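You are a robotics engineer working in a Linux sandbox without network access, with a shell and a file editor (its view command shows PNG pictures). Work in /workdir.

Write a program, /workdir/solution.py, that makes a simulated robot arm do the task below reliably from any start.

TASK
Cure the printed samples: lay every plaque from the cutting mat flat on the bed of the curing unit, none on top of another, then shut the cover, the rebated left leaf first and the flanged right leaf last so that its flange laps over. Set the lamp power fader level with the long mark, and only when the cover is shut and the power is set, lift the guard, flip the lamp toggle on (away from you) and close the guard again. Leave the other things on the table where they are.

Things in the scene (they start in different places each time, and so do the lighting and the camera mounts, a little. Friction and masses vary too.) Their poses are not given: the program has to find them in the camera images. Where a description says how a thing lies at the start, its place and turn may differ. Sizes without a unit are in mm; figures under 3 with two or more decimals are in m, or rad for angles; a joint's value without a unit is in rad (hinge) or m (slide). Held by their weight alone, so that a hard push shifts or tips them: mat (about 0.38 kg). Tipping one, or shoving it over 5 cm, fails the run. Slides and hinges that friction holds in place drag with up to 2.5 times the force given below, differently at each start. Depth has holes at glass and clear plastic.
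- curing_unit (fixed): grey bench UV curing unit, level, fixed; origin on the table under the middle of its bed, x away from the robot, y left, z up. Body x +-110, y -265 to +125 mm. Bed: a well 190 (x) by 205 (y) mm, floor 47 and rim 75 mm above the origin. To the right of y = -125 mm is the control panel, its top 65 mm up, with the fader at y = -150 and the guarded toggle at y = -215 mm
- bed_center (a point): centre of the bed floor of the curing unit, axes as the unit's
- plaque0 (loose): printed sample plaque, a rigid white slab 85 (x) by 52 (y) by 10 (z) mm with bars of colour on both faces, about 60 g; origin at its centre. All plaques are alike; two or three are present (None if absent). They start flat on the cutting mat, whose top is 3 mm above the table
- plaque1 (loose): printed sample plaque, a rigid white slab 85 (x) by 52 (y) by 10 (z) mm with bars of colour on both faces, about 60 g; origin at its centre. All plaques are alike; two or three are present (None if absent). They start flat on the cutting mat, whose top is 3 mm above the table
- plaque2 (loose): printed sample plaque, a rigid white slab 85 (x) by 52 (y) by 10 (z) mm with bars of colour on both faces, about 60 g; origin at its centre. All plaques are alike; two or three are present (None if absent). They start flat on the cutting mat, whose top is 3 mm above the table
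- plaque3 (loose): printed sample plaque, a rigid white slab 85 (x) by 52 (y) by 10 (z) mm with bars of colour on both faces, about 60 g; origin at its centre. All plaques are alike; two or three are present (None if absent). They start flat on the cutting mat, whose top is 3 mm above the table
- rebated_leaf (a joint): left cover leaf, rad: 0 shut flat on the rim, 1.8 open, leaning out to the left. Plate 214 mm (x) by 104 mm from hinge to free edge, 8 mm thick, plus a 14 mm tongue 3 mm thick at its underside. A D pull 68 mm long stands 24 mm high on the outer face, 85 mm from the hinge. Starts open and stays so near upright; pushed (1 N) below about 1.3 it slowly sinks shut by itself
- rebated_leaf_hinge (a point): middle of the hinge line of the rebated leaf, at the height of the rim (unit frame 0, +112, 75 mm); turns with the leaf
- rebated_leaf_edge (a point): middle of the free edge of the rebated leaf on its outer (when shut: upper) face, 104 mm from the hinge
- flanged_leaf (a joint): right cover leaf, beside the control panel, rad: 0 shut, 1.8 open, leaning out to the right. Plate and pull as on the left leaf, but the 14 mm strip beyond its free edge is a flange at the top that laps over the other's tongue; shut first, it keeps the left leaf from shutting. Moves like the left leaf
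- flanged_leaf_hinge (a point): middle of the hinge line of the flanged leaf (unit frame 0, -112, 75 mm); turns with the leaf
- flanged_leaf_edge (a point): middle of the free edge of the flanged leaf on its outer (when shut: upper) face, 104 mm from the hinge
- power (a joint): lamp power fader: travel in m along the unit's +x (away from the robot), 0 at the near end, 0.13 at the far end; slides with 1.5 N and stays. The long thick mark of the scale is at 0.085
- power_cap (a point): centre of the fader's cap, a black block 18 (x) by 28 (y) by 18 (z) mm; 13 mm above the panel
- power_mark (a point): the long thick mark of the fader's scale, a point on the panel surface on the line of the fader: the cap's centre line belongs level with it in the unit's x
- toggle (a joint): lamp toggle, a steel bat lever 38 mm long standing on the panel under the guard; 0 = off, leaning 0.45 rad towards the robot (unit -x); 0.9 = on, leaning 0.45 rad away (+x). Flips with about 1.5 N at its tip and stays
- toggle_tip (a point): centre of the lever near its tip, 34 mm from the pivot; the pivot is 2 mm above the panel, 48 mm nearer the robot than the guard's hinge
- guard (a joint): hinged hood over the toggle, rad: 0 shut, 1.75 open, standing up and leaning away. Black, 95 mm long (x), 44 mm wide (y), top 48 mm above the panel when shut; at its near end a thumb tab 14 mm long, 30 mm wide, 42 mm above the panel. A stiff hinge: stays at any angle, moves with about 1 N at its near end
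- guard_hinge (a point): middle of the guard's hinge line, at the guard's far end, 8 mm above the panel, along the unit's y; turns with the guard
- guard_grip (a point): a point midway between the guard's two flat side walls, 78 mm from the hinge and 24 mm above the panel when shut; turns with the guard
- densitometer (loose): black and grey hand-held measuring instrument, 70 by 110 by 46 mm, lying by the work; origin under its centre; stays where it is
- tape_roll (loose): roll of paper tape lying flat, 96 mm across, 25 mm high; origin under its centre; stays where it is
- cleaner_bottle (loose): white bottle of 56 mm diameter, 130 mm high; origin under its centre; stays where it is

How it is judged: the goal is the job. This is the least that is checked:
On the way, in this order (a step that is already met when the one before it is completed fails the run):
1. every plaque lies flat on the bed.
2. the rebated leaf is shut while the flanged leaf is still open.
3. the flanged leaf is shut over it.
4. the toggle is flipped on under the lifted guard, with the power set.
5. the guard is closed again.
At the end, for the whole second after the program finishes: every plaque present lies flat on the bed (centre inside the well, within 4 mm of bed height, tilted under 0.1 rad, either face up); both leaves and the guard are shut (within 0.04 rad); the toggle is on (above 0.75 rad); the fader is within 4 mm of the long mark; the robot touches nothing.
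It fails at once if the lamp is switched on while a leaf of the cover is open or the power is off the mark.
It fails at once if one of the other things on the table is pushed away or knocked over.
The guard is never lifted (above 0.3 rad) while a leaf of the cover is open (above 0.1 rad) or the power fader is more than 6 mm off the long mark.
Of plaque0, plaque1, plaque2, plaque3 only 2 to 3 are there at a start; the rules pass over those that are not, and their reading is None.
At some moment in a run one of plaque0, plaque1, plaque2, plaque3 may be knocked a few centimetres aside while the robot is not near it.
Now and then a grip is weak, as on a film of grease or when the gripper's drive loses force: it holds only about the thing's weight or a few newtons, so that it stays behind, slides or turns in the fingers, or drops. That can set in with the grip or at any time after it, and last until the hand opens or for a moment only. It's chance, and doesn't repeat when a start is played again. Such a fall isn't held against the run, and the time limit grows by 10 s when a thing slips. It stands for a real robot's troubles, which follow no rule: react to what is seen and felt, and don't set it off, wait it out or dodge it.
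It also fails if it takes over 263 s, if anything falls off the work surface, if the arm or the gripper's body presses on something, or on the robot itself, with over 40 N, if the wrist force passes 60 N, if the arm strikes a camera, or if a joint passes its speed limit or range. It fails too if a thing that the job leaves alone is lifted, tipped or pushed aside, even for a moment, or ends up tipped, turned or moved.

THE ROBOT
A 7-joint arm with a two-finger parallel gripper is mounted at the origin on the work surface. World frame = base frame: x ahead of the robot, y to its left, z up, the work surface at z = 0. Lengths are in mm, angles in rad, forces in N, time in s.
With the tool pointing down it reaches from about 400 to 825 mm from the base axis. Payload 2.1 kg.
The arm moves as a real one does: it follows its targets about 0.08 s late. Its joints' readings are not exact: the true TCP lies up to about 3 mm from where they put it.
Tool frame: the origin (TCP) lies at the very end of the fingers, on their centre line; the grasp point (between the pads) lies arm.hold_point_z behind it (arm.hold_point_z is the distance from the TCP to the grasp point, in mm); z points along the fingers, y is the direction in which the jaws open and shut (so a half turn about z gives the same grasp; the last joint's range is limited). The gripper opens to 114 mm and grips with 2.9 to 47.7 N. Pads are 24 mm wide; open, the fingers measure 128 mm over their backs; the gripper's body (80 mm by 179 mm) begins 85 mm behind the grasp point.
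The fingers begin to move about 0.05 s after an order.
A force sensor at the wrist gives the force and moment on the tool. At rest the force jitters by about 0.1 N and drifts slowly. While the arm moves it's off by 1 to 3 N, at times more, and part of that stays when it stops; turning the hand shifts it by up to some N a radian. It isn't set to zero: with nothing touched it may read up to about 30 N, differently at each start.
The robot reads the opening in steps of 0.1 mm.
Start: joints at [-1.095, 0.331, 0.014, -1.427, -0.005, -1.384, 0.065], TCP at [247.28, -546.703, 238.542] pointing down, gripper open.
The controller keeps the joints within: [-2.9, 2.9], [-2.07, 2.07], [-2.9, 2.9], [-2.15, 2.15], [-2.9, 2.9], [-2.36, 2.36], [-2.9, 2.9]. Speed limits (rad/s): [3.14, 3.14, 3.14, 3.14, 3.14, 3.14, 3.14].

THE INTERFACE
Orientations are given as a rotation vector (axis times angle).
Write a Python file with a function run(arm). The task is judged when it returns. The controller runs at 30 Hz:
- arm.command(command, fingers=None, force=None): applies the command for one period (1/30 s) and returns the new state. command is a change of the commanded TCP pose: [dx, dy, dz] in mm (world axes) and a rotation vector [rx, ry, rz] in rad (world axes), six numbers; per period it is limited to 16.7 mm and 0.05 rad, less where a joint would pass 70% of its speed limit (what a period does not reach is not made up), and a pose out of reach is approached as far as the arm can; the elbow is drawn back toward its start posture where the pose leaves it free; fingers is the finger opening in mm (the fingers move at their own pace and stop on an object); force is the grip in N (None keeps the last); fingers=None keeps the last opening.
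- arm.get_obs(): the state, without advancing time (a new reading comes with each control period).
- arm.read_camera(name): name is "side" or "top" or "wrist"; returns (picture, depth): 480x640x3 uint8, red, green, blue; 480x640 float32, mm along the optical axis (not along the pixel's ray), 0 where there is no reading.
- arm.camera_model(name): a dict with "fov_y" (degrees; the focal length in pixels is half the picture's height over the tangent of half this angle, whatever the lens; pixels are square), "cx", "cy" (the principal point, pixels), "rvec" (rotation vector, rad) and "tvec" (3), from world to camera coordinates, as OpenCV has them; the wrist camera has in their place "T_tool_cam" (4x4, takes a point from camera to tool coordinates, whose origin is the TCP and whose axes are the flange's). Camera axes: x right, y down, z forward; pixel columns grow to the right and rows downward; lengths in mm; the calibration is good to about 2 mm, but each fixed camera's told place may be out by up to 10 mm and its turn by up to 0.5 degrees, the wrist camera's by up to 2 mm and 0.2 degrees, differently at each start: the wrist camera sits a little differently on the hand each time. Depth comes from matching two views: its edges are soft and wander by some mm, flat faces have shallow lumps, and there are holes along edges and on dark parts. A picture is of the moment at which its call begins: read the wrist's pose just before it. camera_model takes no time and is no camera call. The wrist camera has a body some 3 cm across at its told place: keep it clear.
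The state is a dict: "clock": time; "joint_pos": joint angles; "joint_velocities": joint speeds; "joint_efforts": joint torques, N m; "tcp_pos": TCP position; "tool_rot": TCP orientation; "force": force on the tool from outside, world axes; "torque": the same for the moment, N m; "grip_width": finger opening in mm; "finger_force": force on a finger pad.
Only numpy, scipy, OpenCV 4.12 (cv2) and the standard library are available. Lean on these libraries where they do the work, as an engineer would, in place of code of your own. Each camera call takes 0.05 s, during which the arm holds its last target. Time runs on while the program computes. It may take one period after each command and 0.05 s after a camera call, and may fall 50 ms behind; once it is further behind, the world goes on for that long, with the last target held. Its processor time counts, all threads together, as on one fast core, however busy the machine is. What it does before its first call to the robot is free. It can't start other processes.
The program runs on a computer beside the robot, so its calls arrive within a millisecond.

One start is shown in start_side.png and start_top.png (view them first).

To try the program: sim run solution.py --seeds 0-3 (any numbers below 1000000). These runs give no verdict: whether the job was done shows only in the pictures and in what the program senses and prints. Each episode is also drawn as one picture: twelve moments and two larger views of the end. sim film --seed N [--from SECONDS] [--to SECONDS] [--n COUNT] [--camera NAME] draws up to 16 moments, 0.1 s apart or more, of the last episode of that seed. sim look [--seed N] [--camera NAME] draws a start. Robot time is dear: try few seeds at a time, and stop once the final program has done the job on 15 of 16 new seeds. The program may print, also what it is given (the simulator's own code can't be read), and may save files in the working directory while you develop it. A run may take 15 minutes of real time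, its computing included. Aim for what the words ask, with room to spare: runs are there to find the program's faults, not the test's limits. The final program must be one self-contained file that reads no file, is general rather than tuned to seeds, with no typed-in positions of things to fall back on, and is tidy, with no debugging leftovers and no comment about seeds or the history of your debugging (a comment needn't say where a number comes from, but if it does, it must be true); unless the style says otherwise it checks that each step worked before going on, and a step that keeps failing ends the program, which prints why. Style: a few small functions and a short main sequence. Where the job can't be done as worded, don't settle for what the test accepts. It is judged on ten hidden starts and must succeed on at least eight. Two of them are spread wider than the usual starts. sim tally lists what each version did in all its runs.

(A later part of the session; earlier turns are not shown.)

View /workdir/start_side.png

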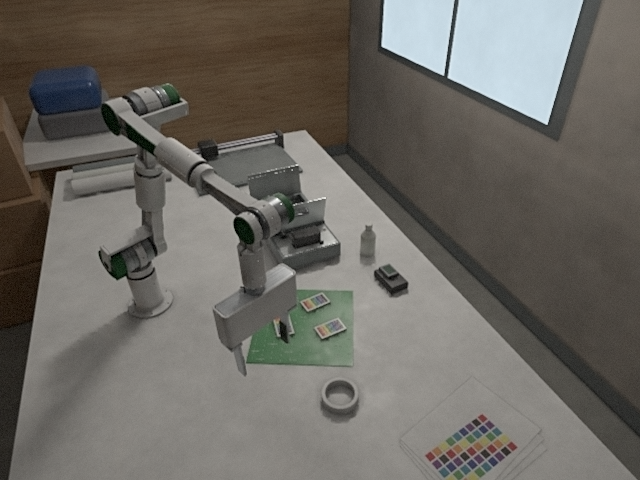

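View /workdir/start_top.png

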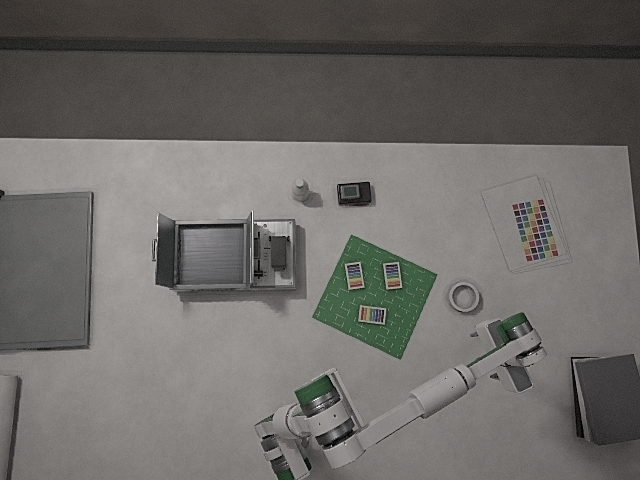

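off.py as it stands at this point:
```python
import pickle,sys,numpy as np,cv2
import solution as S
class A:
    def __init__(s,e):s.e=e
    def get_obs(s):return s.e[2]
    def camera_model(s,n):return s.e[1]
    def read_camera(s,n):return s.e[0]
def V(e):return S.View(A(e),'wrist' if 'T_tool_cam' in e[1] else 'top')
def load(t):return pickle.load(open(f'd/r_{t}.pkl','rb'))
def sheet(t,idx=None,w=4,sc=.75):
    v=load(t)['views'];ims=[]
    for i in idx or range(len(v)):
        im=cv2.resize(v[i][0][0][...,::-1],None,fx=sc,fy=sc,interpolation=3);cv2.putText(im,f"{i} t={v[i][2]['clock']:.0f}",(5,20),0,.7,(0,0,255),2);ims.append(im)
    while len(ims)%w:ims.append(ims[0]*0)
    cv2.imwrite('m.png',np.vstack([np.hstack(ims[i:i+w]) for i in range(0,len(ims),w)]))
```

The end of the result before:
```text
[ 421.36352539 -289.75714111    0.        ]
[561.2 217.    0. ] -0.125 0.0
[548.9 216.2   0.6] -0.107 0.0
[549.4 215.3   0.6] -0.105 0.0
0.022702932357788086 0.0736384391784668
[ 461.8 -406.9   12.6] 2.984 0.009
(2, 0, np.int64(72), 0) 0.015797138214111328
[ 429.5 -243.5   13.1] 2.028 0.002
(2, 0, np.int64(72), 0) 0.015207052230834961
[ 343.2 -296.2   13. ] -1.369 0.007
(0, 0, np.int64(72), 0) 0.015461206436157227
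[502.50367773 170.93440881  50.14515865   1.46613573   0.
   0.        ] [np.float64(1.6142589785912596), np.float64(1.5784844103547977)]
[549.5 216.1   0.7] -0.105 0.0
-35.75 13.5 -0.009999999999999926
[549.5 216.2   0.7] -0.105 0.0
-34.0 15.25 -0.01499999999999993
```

```bash
cd /workdir; cat solution.py hooks.py > dev.py; sim run dev.py --seeds 0; cat d/r_*.log
```

```text
seed 0: ran (197.38 s, 1.38 s of it while the program computed)
  peaks (forces smoothed over 0.04 s; joint_speed as a share of its limit): {'wrist_N': 32.75, 'joint_speed': 0.53}
  printed:
    stopped: the guard does not follow the hand
    tag 89.49
seed 0 drawn, picture: /workdir/pics/film_3_0.png
1 run
0.1 v0 find_mat [421.364, -289.757, 0.0] w113.6 ff0.0
0.3 v0 find_unit F([561.2 217.    0. ] yaw-0.125 tilt0.000) w113.6 ff0.0
4.9 v1 fit_well F([549.6 215.2   0.7] yaw-0.107 tilt0.000) w113.6 ff0.0
6.4 v2 find_plaques [] w113.6 ff0.0
6.5 v2 plan_place [502.592, 170.941, 50.165, 1.463, 0.0, 0.0] w113.6 ff0.0
9.7 v3 find_plaques [F([ 462.3 -405.3   12.1] yaw2.982 tilt0.014), F([ 343.6 -294.8   12.3] yaw-1.370 tilt0.010), F([ 430.  -242.1   12.6] yaw2.027 tilt0.003)] w113.6 ff0.0
9.7 v3 plan_grasp G(11.7 t2 s0 o72 a0) w113.6 ff0.0
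9.7 v3 plan_grasp G(11.8 t0 s0 o72 a0) w113.6 ff0.0
9.7 v3 plan_grasp G(11.9 t2 s0 o72 a0) w113.6 ff0.0
13.1 v4 find_plaques [F([ 344.  -295.4   12.8] yaw-1.371 tilt0.005), F([ 430.4 -242.7   13.2] yaw2.026 tilt0.009)] w72.0 ff0.0
16.7 v4 pick True w51.7 ff30.0
24.9 v4 put None w63.0 ff0.0
27.8 v5 find_plaques [F([501.4 170.5  57.4] yaw-1.677 tilt0.003)] w113.6 ff0.0
27.9 v5 plan_place [586.107, 161.931, 50.165, 1.463, 0.0, 0.0] w113.6 ff0.0
31.7 v6 find_plaques [F([ 462.3 -405.3   12.1] yaw2.981 tilt0.016), F([ 343.6 -294.7   12.3] yaw-1.372 tilt0.018)] w113.6 ff0.0
31.7 v6 plan_grasp G(11.7 t2 s0 o72 a0) w113.6 ff0.0
31.7 v6 plan_grasp G(11.7 t0 s0 o72 a0) w113.6 ff0.0
35.2 v7 find_plaques [F([ 461.  -406.8   13.5] yaw2.983 tilt0.006)] w72.0 ff0.0
38.8 v7 pick True w51.7 ff30.0
47.3 v7 put None w63.0 ff0.0
50.3 v8 find_plaques [F([551.1 168.8  57.2] yaw-1.680 tilt0.002), F([482.3 172.3  57.4] yaw-1.613 tilt0.006)] w113.6 ff0.0
50.3 v8 plan_place [513.103, 268.376, 50.165, -1.678, 0.0, 0.0] w113.6 ff0.0
54.0 v9 find_plaques [F([ 343.6 -294.7   12.2] yaw-1.371 tilt0.007)] w113.6 ff0.0
54.0 v9 plan_grasp G(11.8 t0 s0 o72 a0) w113.6 ff0.0
57.7 v10 find_plaques [F([ 344.4 -294.3   13.1] yaw-1.371 tilt0.004)] w72.0 ff0.0
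61.3 v10 pick True w51.7 ff30.0
69.8 v10 put None w63.0 ff0.0
72.8 v11 find_plaques [F([483.9 174.6  57.1] yaw-1.614 tilt0.003), F([552.8 171.   57.2] yaw-1.679 tilt0.007), F([512.8 267.9  57.2] yaw-1.675 tilt0.011)] w113.6 ff0.0
72.8 v11 plan_place [596.619, 259.366, 50.165, -1.678, 0.0, 0.0] w113.6 ff0.0
75.8 v12 find_plaques [] w113.6 ff0.0
87.5 v13 leaf_angle -0.008 w113.6 ff0.0
97.4 v14 leaf_angle -0.01 w113.6 ff0.0
100.5 v15 fit_panel F([549.6 214.7   0.8] yaw-0.107 tilt0.000) w113.6 ff0.0
100.5 v15 find_line -34.5 w113.6 ff0.0
100.5 v15 find_line 15.0 w113.6 ff0.0
104.5   contact lim15 short by [23.6 -2.5  0. ]
109.2 v16 fit_panel F([549.6 214.7   0.8] yaw-0.107 tilt0.000) w113.6 ff0.0
109.2 v16 find_line -9.5 w113.6 ff0.0
109.2 v16 find_line 15.0 w113.6 ff0.0
117.3 v17 fit_panel F([549.6 214.7   0.8] yaw-0.107 tilt0.000) w113.6 ff0.0
117.3 v17 find_line 17.25 w113.6 ff0.0
117.3 v17 find_line 15.0 w113.6 ff0.0
125.4 v18 fit_panel F([549.6 214.7   0.8] yaw-0.107 tilt0.000) w113.6 ff0.0
125.4 v18 find_line 13.75 w113.6 ff0.0
125.4 v18 find_line 15.0 w113.6 ff0.0
128.4 v19 guard_angle -0.015 w113.6 ff0.0
139.9 v20 guard_angle 1.71 w113.6 ff0.0
142.9   contact lim9 short by [22.3 -2.4  0. ]
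146.1 v21 toggle_is_on False w113.6 ff0.0
153.7 v22 toggle_is_on True w113.6 ff0.0
154.7 v23 guard_angle 1.71 w113.6 ff0.0
158.9   contact lim15 short by [-89.8   9.7 -61.1]
163.3 v24 guard_angle 1.495 w113.6 ff0.0
167.3   contact lim15 short by [-76.5   8.3 -62. ]
171.6 v25 guard_angle 1.36 w113.6 ff0.0
175.5   contact lim15 short by [-66.4   7.2 -61.3]
179.9 v26 guard_angle 1.255 w113.6 ff0.0
190.4 v27 guard_angle 0.05 w113.6 ff0.0
```

```bash
cd /workdir; cat >> off.py <<'E'
def plot(t,spans):
    T=np.array(load(t)['trace']);rows=[]
    for a,b in spans:
        q=T[(T[:,0]>=a)&(T[:,0]<=b)];im=np.full((450,1600,3),255,np.uint8);X=(q[:,0]-a)/(b-a)*1600
        for s in np.arange(np.ceil(a),b):x=int((s-a)/(b-a)*1600);cv2.line(im,(x,0),(x,450),(225,225,225));cv2.putText(im,f'{s:.0f}',(x,445),0,.4,(0,0,0))
        ref=.4*np.roll(q[:,4:7],2,0)+.6*np.roll(q[:,4:7],1,0)
        for y0,sc,Y in((70,15,q[:,1:4]-ref),(220,5,q[:,7:10]-q[0,7:10]),(430,.35,np.c_[q[:,10],q[:,11]*3,q[:,3]])):
            cv2.line(im,(0,y0),(1600,y0),(150,150,150))
            for k,c in enumerate(((0,0,255),(0,160,0),(255,0,0))):cv2.polylines(im,[np.c_[X,y0-sc*Y[:,k]].astype(np.int32)[3:]],False,c)
        cv2.line(im,(0,0),(1600,0),(0,0,0),2);rows.append(im)
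    cv2.imwrite('m2.png',np.vstack(rows))
E
python3 -c "
from off import *
sheet('89.49',[4,5,8,11,13,14,15,18,20,21,22,27]);plot('89.49',[(30,51),(100,118),(128,160)])"
```

View /workdir/m.png

View /workdir/m2.png

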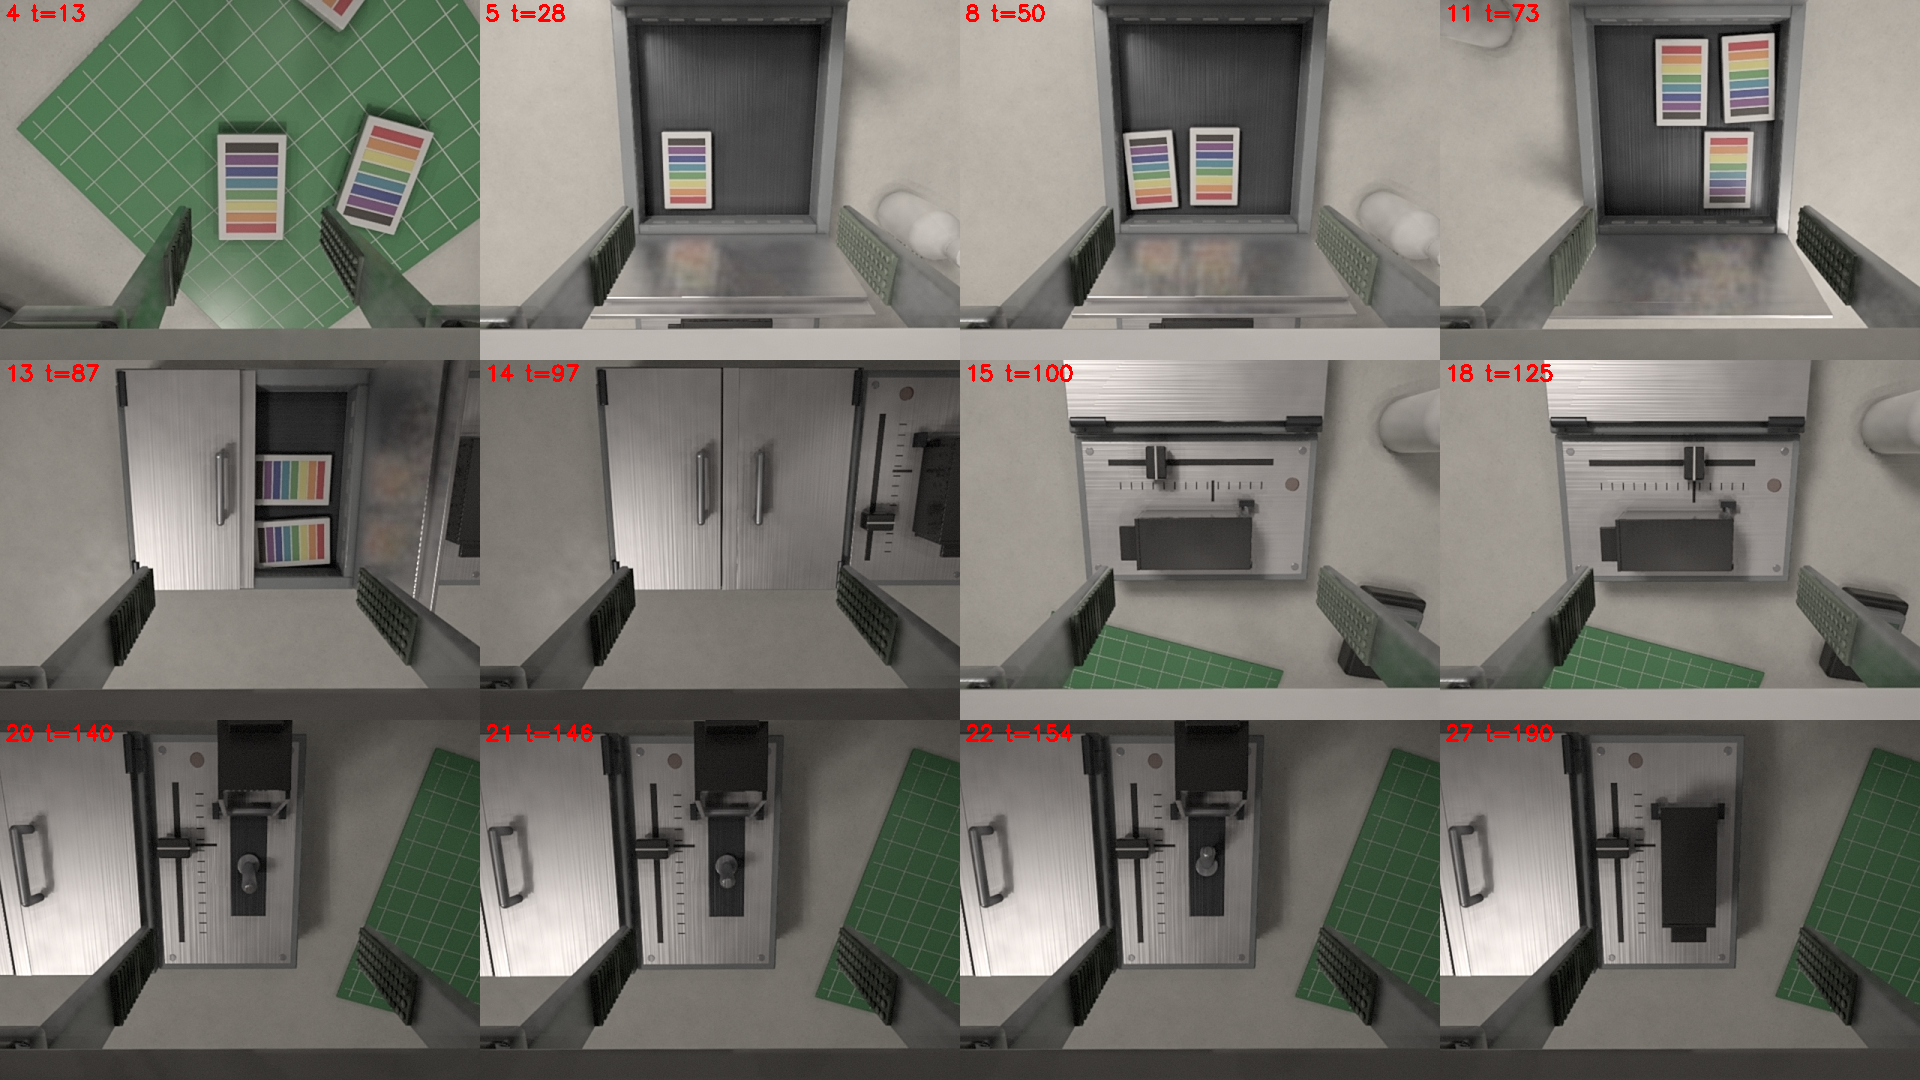

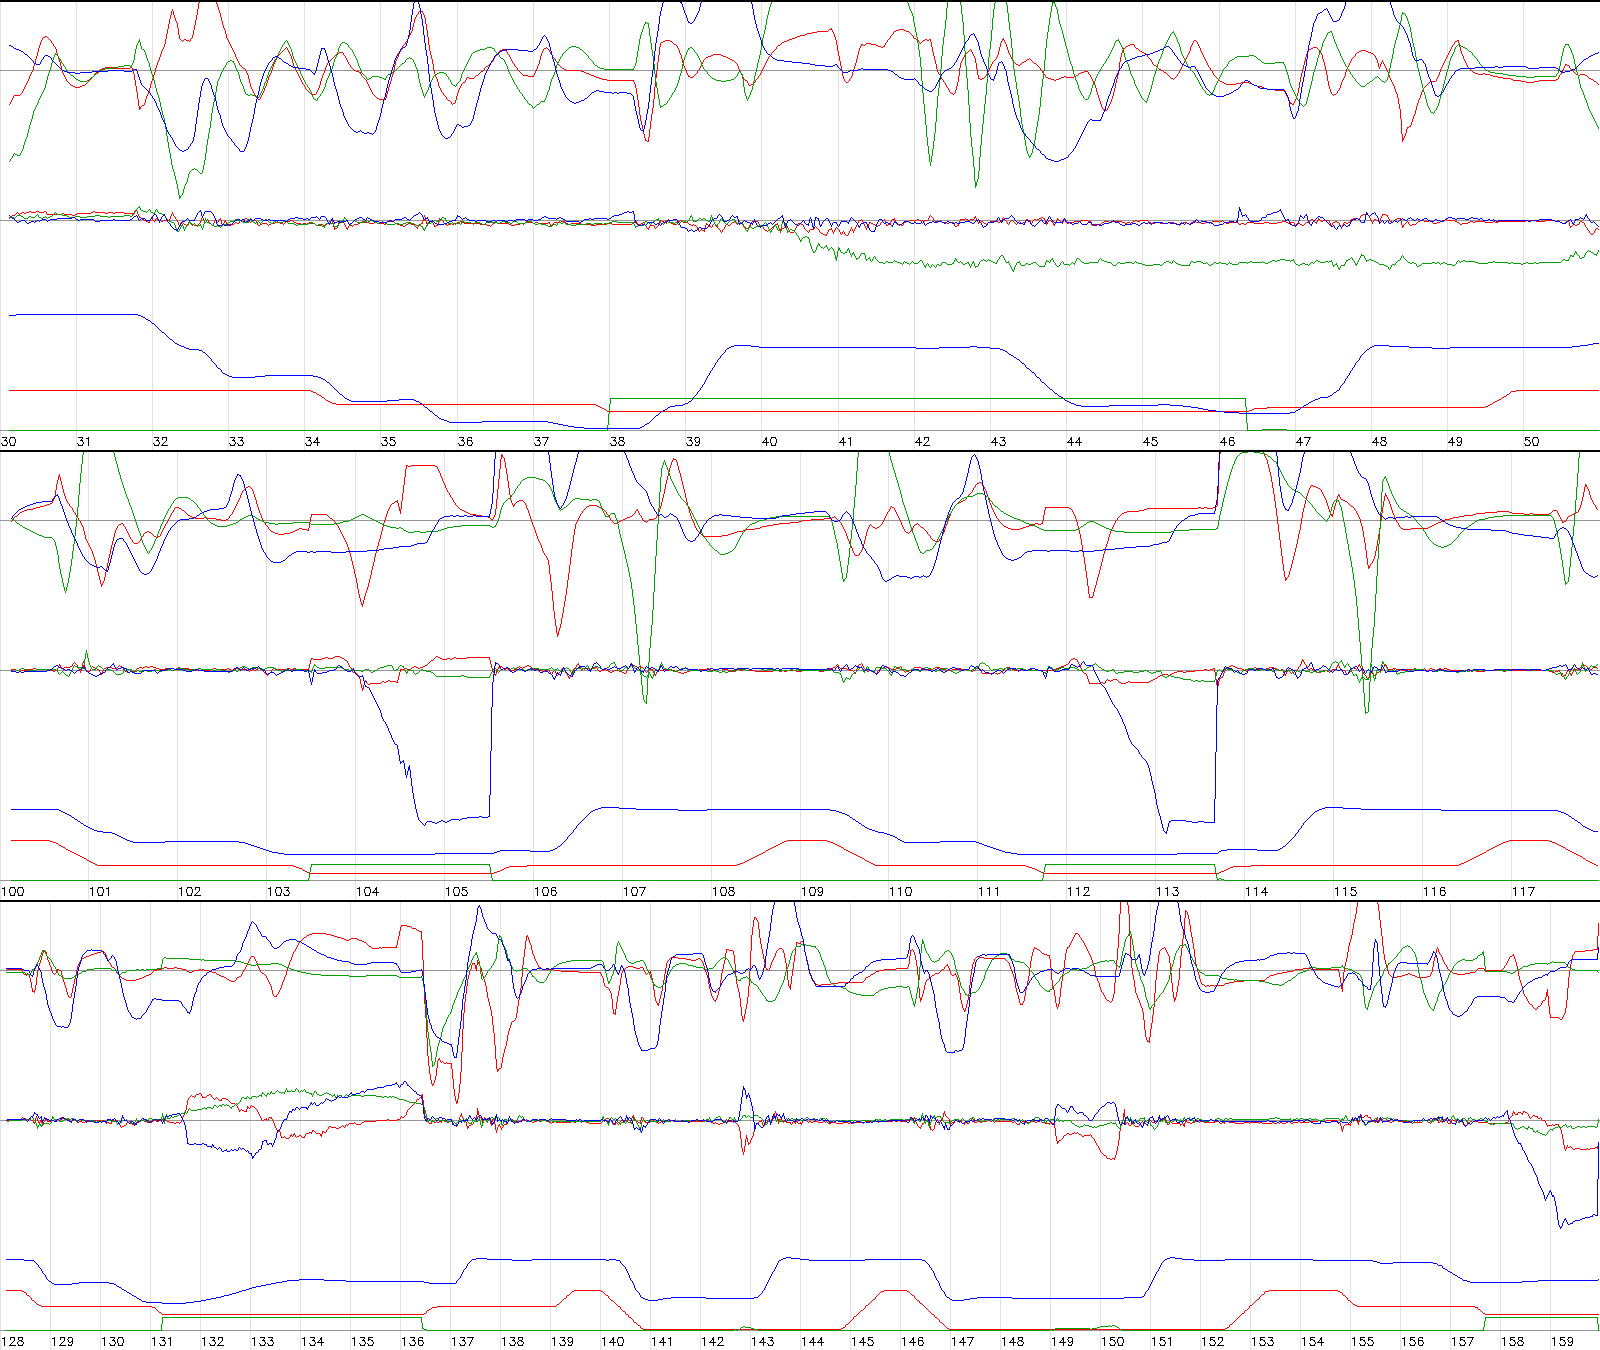

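```bash
cd /workdir; sim film --seed 0 --from 45.5 --to 50.5 --n 12 --camera wrist; python3 -c "
from off import *
L=load('89.49');u=S.Frame.level([549.6,214.7,.8],-.107)
im=np.full((700,1500,3),255,np.uint8)
for i,c in((20,(0,0,255)),(22,(255,0,0)),(27,(0,160,0)),(19,(0,0,0))):
  q=u.local(V(L['views'][i]).cloud);q=q[(abs(q[:,1]+215)<6)&(abs(q[:,0]-20)<110)&(q[:,2]>60)&(q[:,2]<195)];im[(690-(q[:,2]-60)*5).astype(int),(600+q[:,0]*5).astype(int)]=c
for x in range(-80,130,10):cv2.putText(im,f'|{x}',(598+x*5,695),0,.4,(0,0,255))
for z in range(60,200,10):cv2.putText(im,f'-{z}',(0,694-(z-60)*5),0,.4,(0,0,255))
cv2.imwrite('m.png',im)"
cat > e2.py <<'E'
import numpy as np,pickle
from scipy.spatial.transform import Rotation as R
def run(arm):
    o=arm.get_obs();p=o['tcp_pos'].copy();T=[]
    for tgt,sec in (([450,-280,235],1.4),([450,-280,90],.8),([450,-280,50],.8),([450,-280,235],.8),([590,170,235],1.9),([590,170,110],.9),([560,170,110],1.),([590,170,110],1.),([590,190,110],1.)):
        d=np.array(tgt)-p;n=int(sec*30)
        for k in np.r_[np.diff((1-np.cos(np.linspace(0,np.pi,n+1)))/2),np.zeros(36)]:
            o=arm.command(np.r_[d*k,0,0,0]);p=p+d*k;T.append(np.r_[o['clock'],o['tcp_pos'],p,o['force'],0,0])
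    pickle.dump(dict(trace=T),open('d/r_ol.pkl','wb'))
E
sim run e2.py --seeds 0; python3 -c "
from off import *
plot('ol',[(0,10),(10,21)])"
```

View /workdir/m.png

View /workdir/m2.png

```text
picture: /workdir/pics/part_0_0.png
seed 0: ran (21.7 s)
  peaks (forces smoothed over 0.04 s; joint_speed as a share of its limit): {'wrist_N': 1.17, 'joint_speed': 0.25}
seed 0 drawn, picture: /workdir/pics/film_4_0.png
1 run
```

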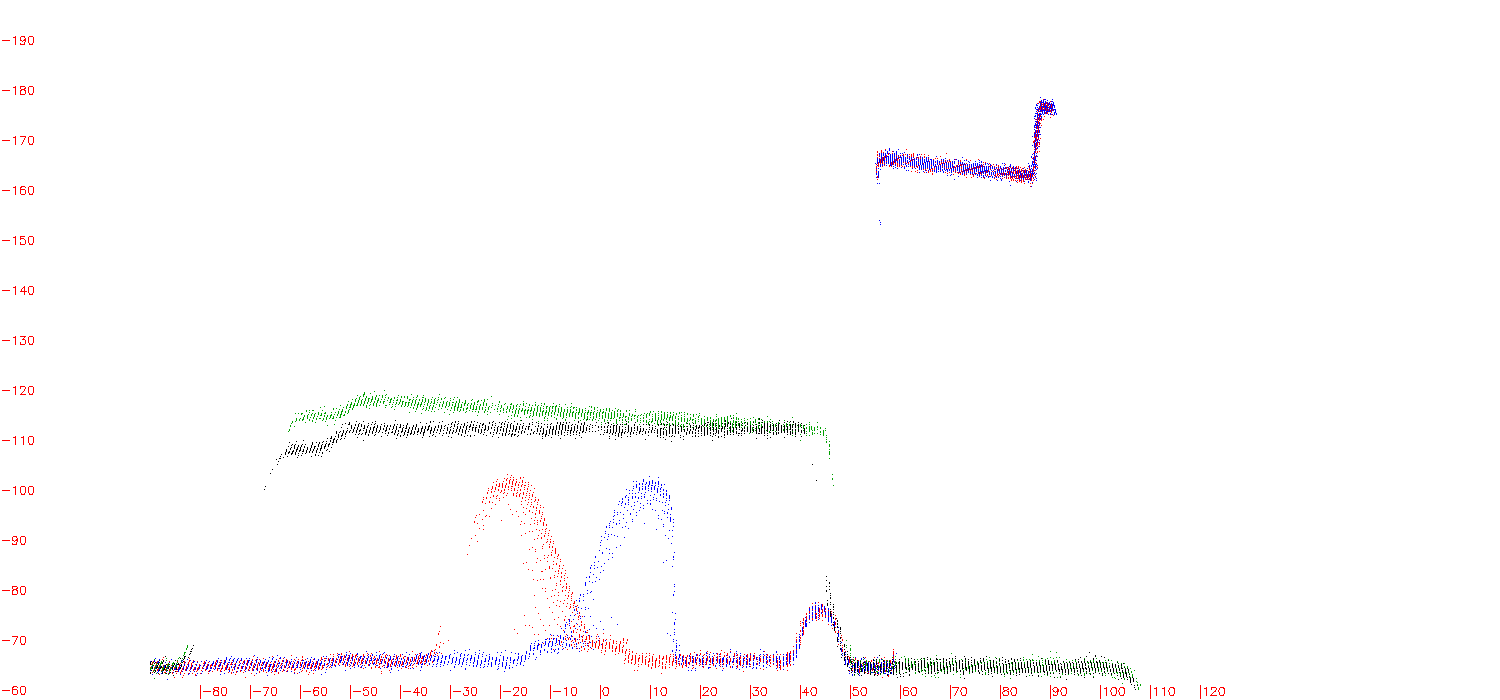

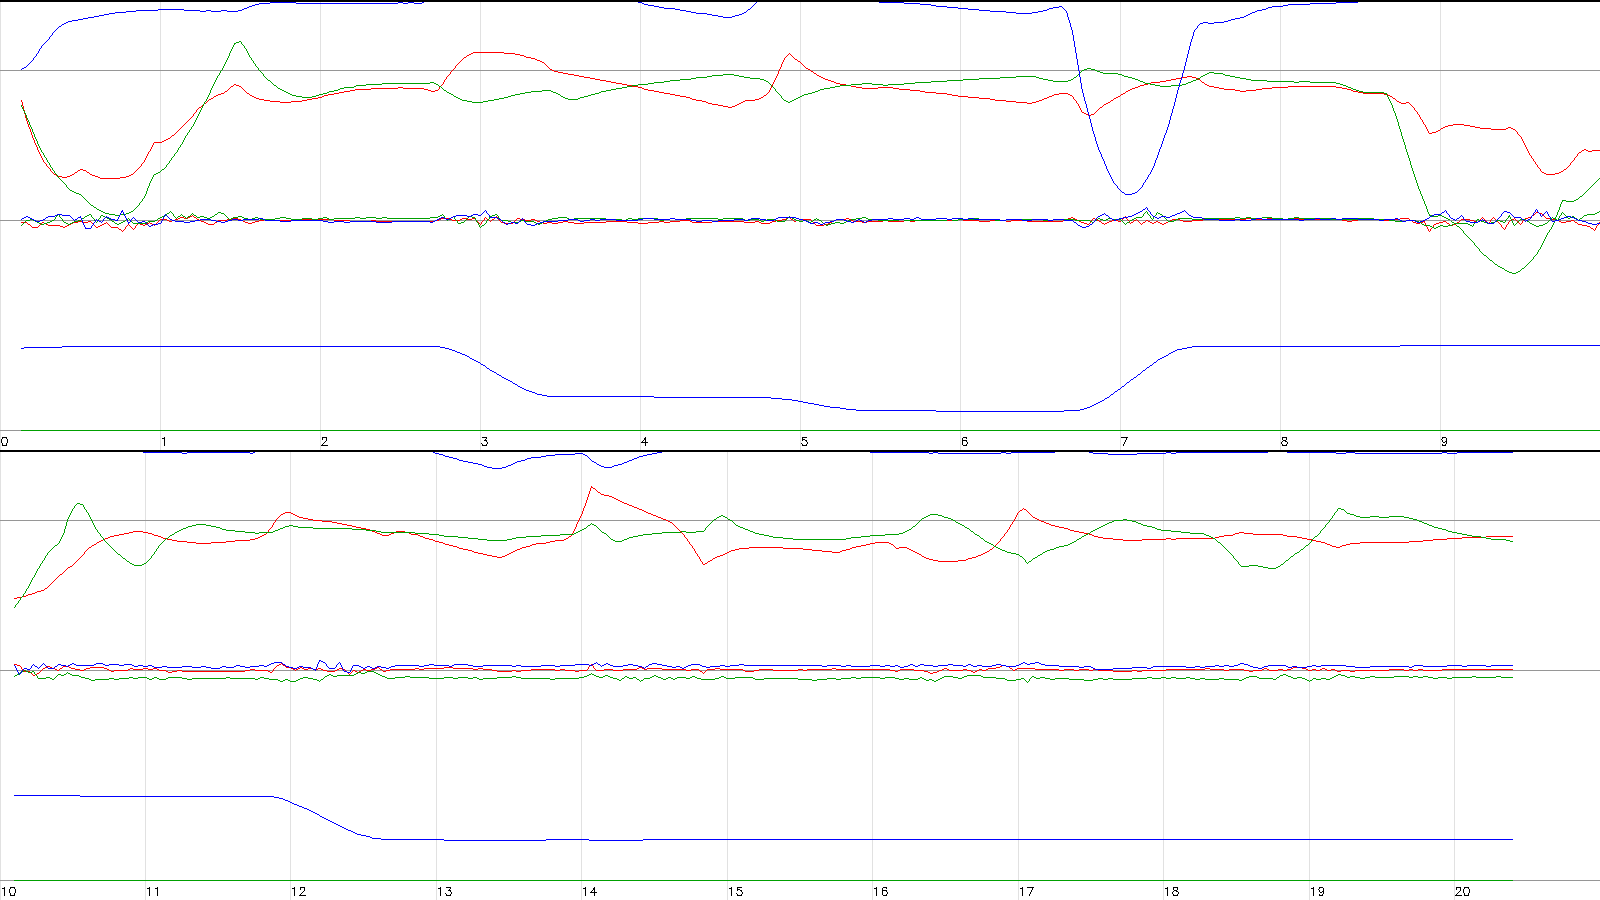

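View /workdir/pics/part_0_0.png

```bash
cd /workdir; python3 -c "
from off import *
np.set_printoptions(suppress=True,linewidth=150)
T=np.array(load('ol')['trace']);print(np.c_[T[:,0],T[:,1:4]-T[:,4:7]][::12].round(1)[:22])
T=np.array(load('89.49')['trace']);print(T[(T[:,0]>45)&(T[:,0]<48)][::4,:12].round(1))"
```

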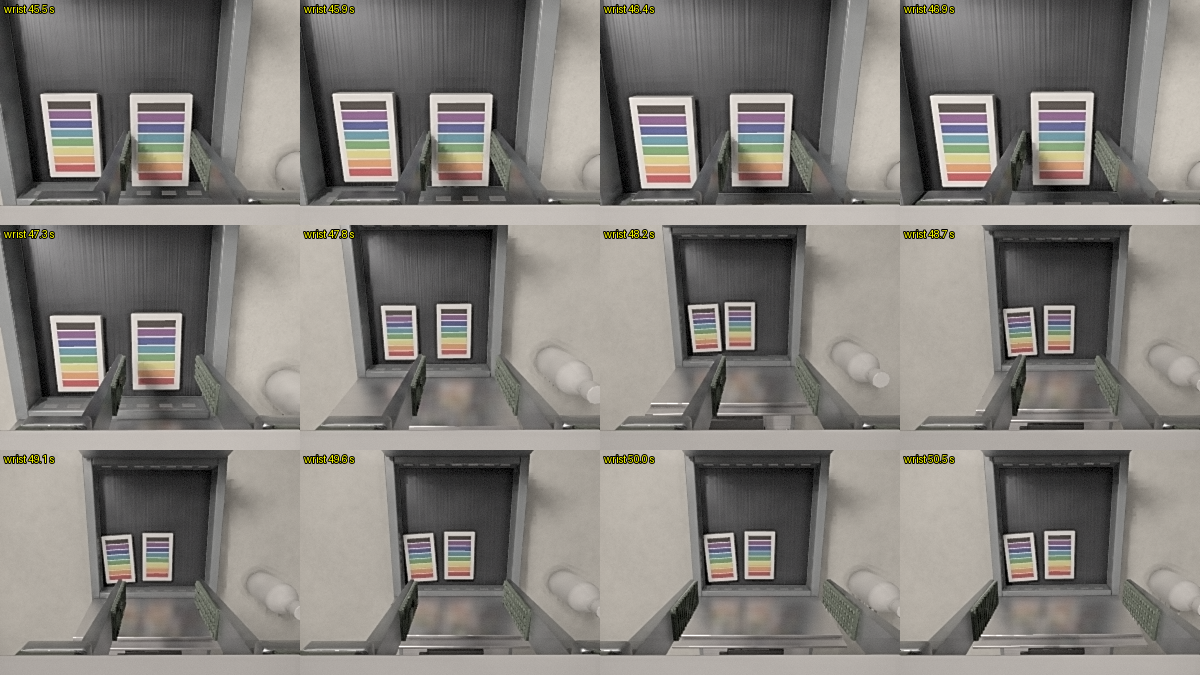

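```text
[[  0.   -0.3  -0.3  -0.1]
 [  0.4 -15.5 -18.9   3.2]
 [  0.8 -17.1 -22.9   3.9]
 [  1.2  -7.1  -9.    3.9]
 [  1.6  -2.   -0.2   4.4]
 [  2.   -1.7  -1.5   4.4]
 [  2.4  -1.2  -0.9   4.5]
 [  2.8   0.   -1.7  20.9]
 [  3.2   1.   -1.6  21.6]
 [  3.6  -0.4  -1.8   5.3]
 [  4.   -1.3  -0.9   4.4]
 [  4.4  -2.2  -0.4   3.7]
 [  4.8  -0.9  -1.1   9.2]
 [  5.2  -0.9  -1.1   8.9]
 [  5.6  -1.3  -0.9   4.5]
 [  6.   -1.8  -0.7   4.1]
 [  6.4  -2.2  -0.4   3.8]
 [  6.8  -2.9   0.  -16.4]
 [  7.2  -0.8  -1.  -17.4]
 [  7.6  -1.2  -0.3   3.2]
 [  8.   -1.1  -0.8   4.3]
 [  8.4  -1.3  -1.1   4.5]]
[[ 45.  587.3 160.   71.1 586.1 161.9  70.2  -0.   -1.2 -14.7  51.7  30. ]
 [ 45.1 586.5 161.4  71.3 586.1 161.9  70.2  -0.6  -1.4 -14.6  51.7  30. ]
 [ 45.3 586.  163.3  71.6 586.1 161.9  70.1  -0.5  -1.  -14.8  51.7  30. ]
 [ 45.4 585.5 164.5  70.7 586.1 161.9  69.   -0.6  -0.6 -14.7  51.7  30. ]
 [ 45.5 586.6 162.7  67.8 586.1 161.9  66.5  -0.4  -1.6 -15.1  51.7  30. ]
 [ 45.7 588.1 161.7  64.6 586.1 161.9  63.1  -0.2  -0.9 -14.7  51.7  30. ]
 [ 45.8 586.9 160.6  59.6 586.1 161.9  59.2  -0.5  -1.1 -14.5  51.7  30. ]
 [ 45.9 585.7 160.7  54.9 586.1 161.9  55.3  -0.2  -0.9 -15.3  51.7  30. ]
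 [ 46.1 585.2 162.   51.4 586.1 161.9  52.1  -0.4  -1.2 -14.6  51.7  30. ]
 [ 46.2 585.2 162.7  49.2 586.1 161.9  49.9  -0.3  -1.2 -14.5  51.7  30. ]
 [ 46.3 585.3 162.8  48.5 586.1 161.9  49.2  -0.7  -0.9 -12.9  51.7  30. ]
 [ 46.5 585.1 162.8  48.1 586.1 161.9  49.2  -0.5  -1.  -14.4  60.6   0. ]
 [ 46.6 584.9 162.4  47.9 586.1 161.9  49.2  -0.3  -1.2 -13.6  62.8   0.2]
 [ 46.7 584.8 162.4  47.9 586.1 161.9  49.2  -0.6  -0.7 -12.5  63.    0.7]
 [ 46.9 584.6 162.1  48.  586.1 161.9  50.7  -0.2  -0.5 -14.2  63.    0. ]
 [ 47.  584.1 160.2  53.6 586.1 161.9  61.5  -1.   -1.  -15.3  63.    0. ]
 [ 47.1 587.1 159.7  72.  586.1 161.9  76.8  -0.4  -1.2 -13.   63.    0. ]
 [ 47.3 587.6 162.3  88.3 586.1 161.9  87.6  -0.6  -0.6 -13.7  63.    0. ]
 [ 47.4 586.  164.2  93.8 586.1 161.9  92.4  -0.   -0.6 -14.4  63.    0. ]
 [ 47.5 584.5 163.6 109.2 586.1 161.9 116.6  -0.1  -1.  -16.1  63.    0. ]
 [ 47.7 586.1 162.2 146.4 586.1 161.9 156.6  -0.6  -0.4 -15.4  63.    0. ]
 [ 47.8 587.2 161.1 191.9 586.1 161.9 198.5   0.5  -1.4 -13.7  63.    0. ]
 [ 47.9 587.4 161.  228.3 586.1 161.9 227.8   1.4  -0.8 -12.7  63.    0. ]]
```

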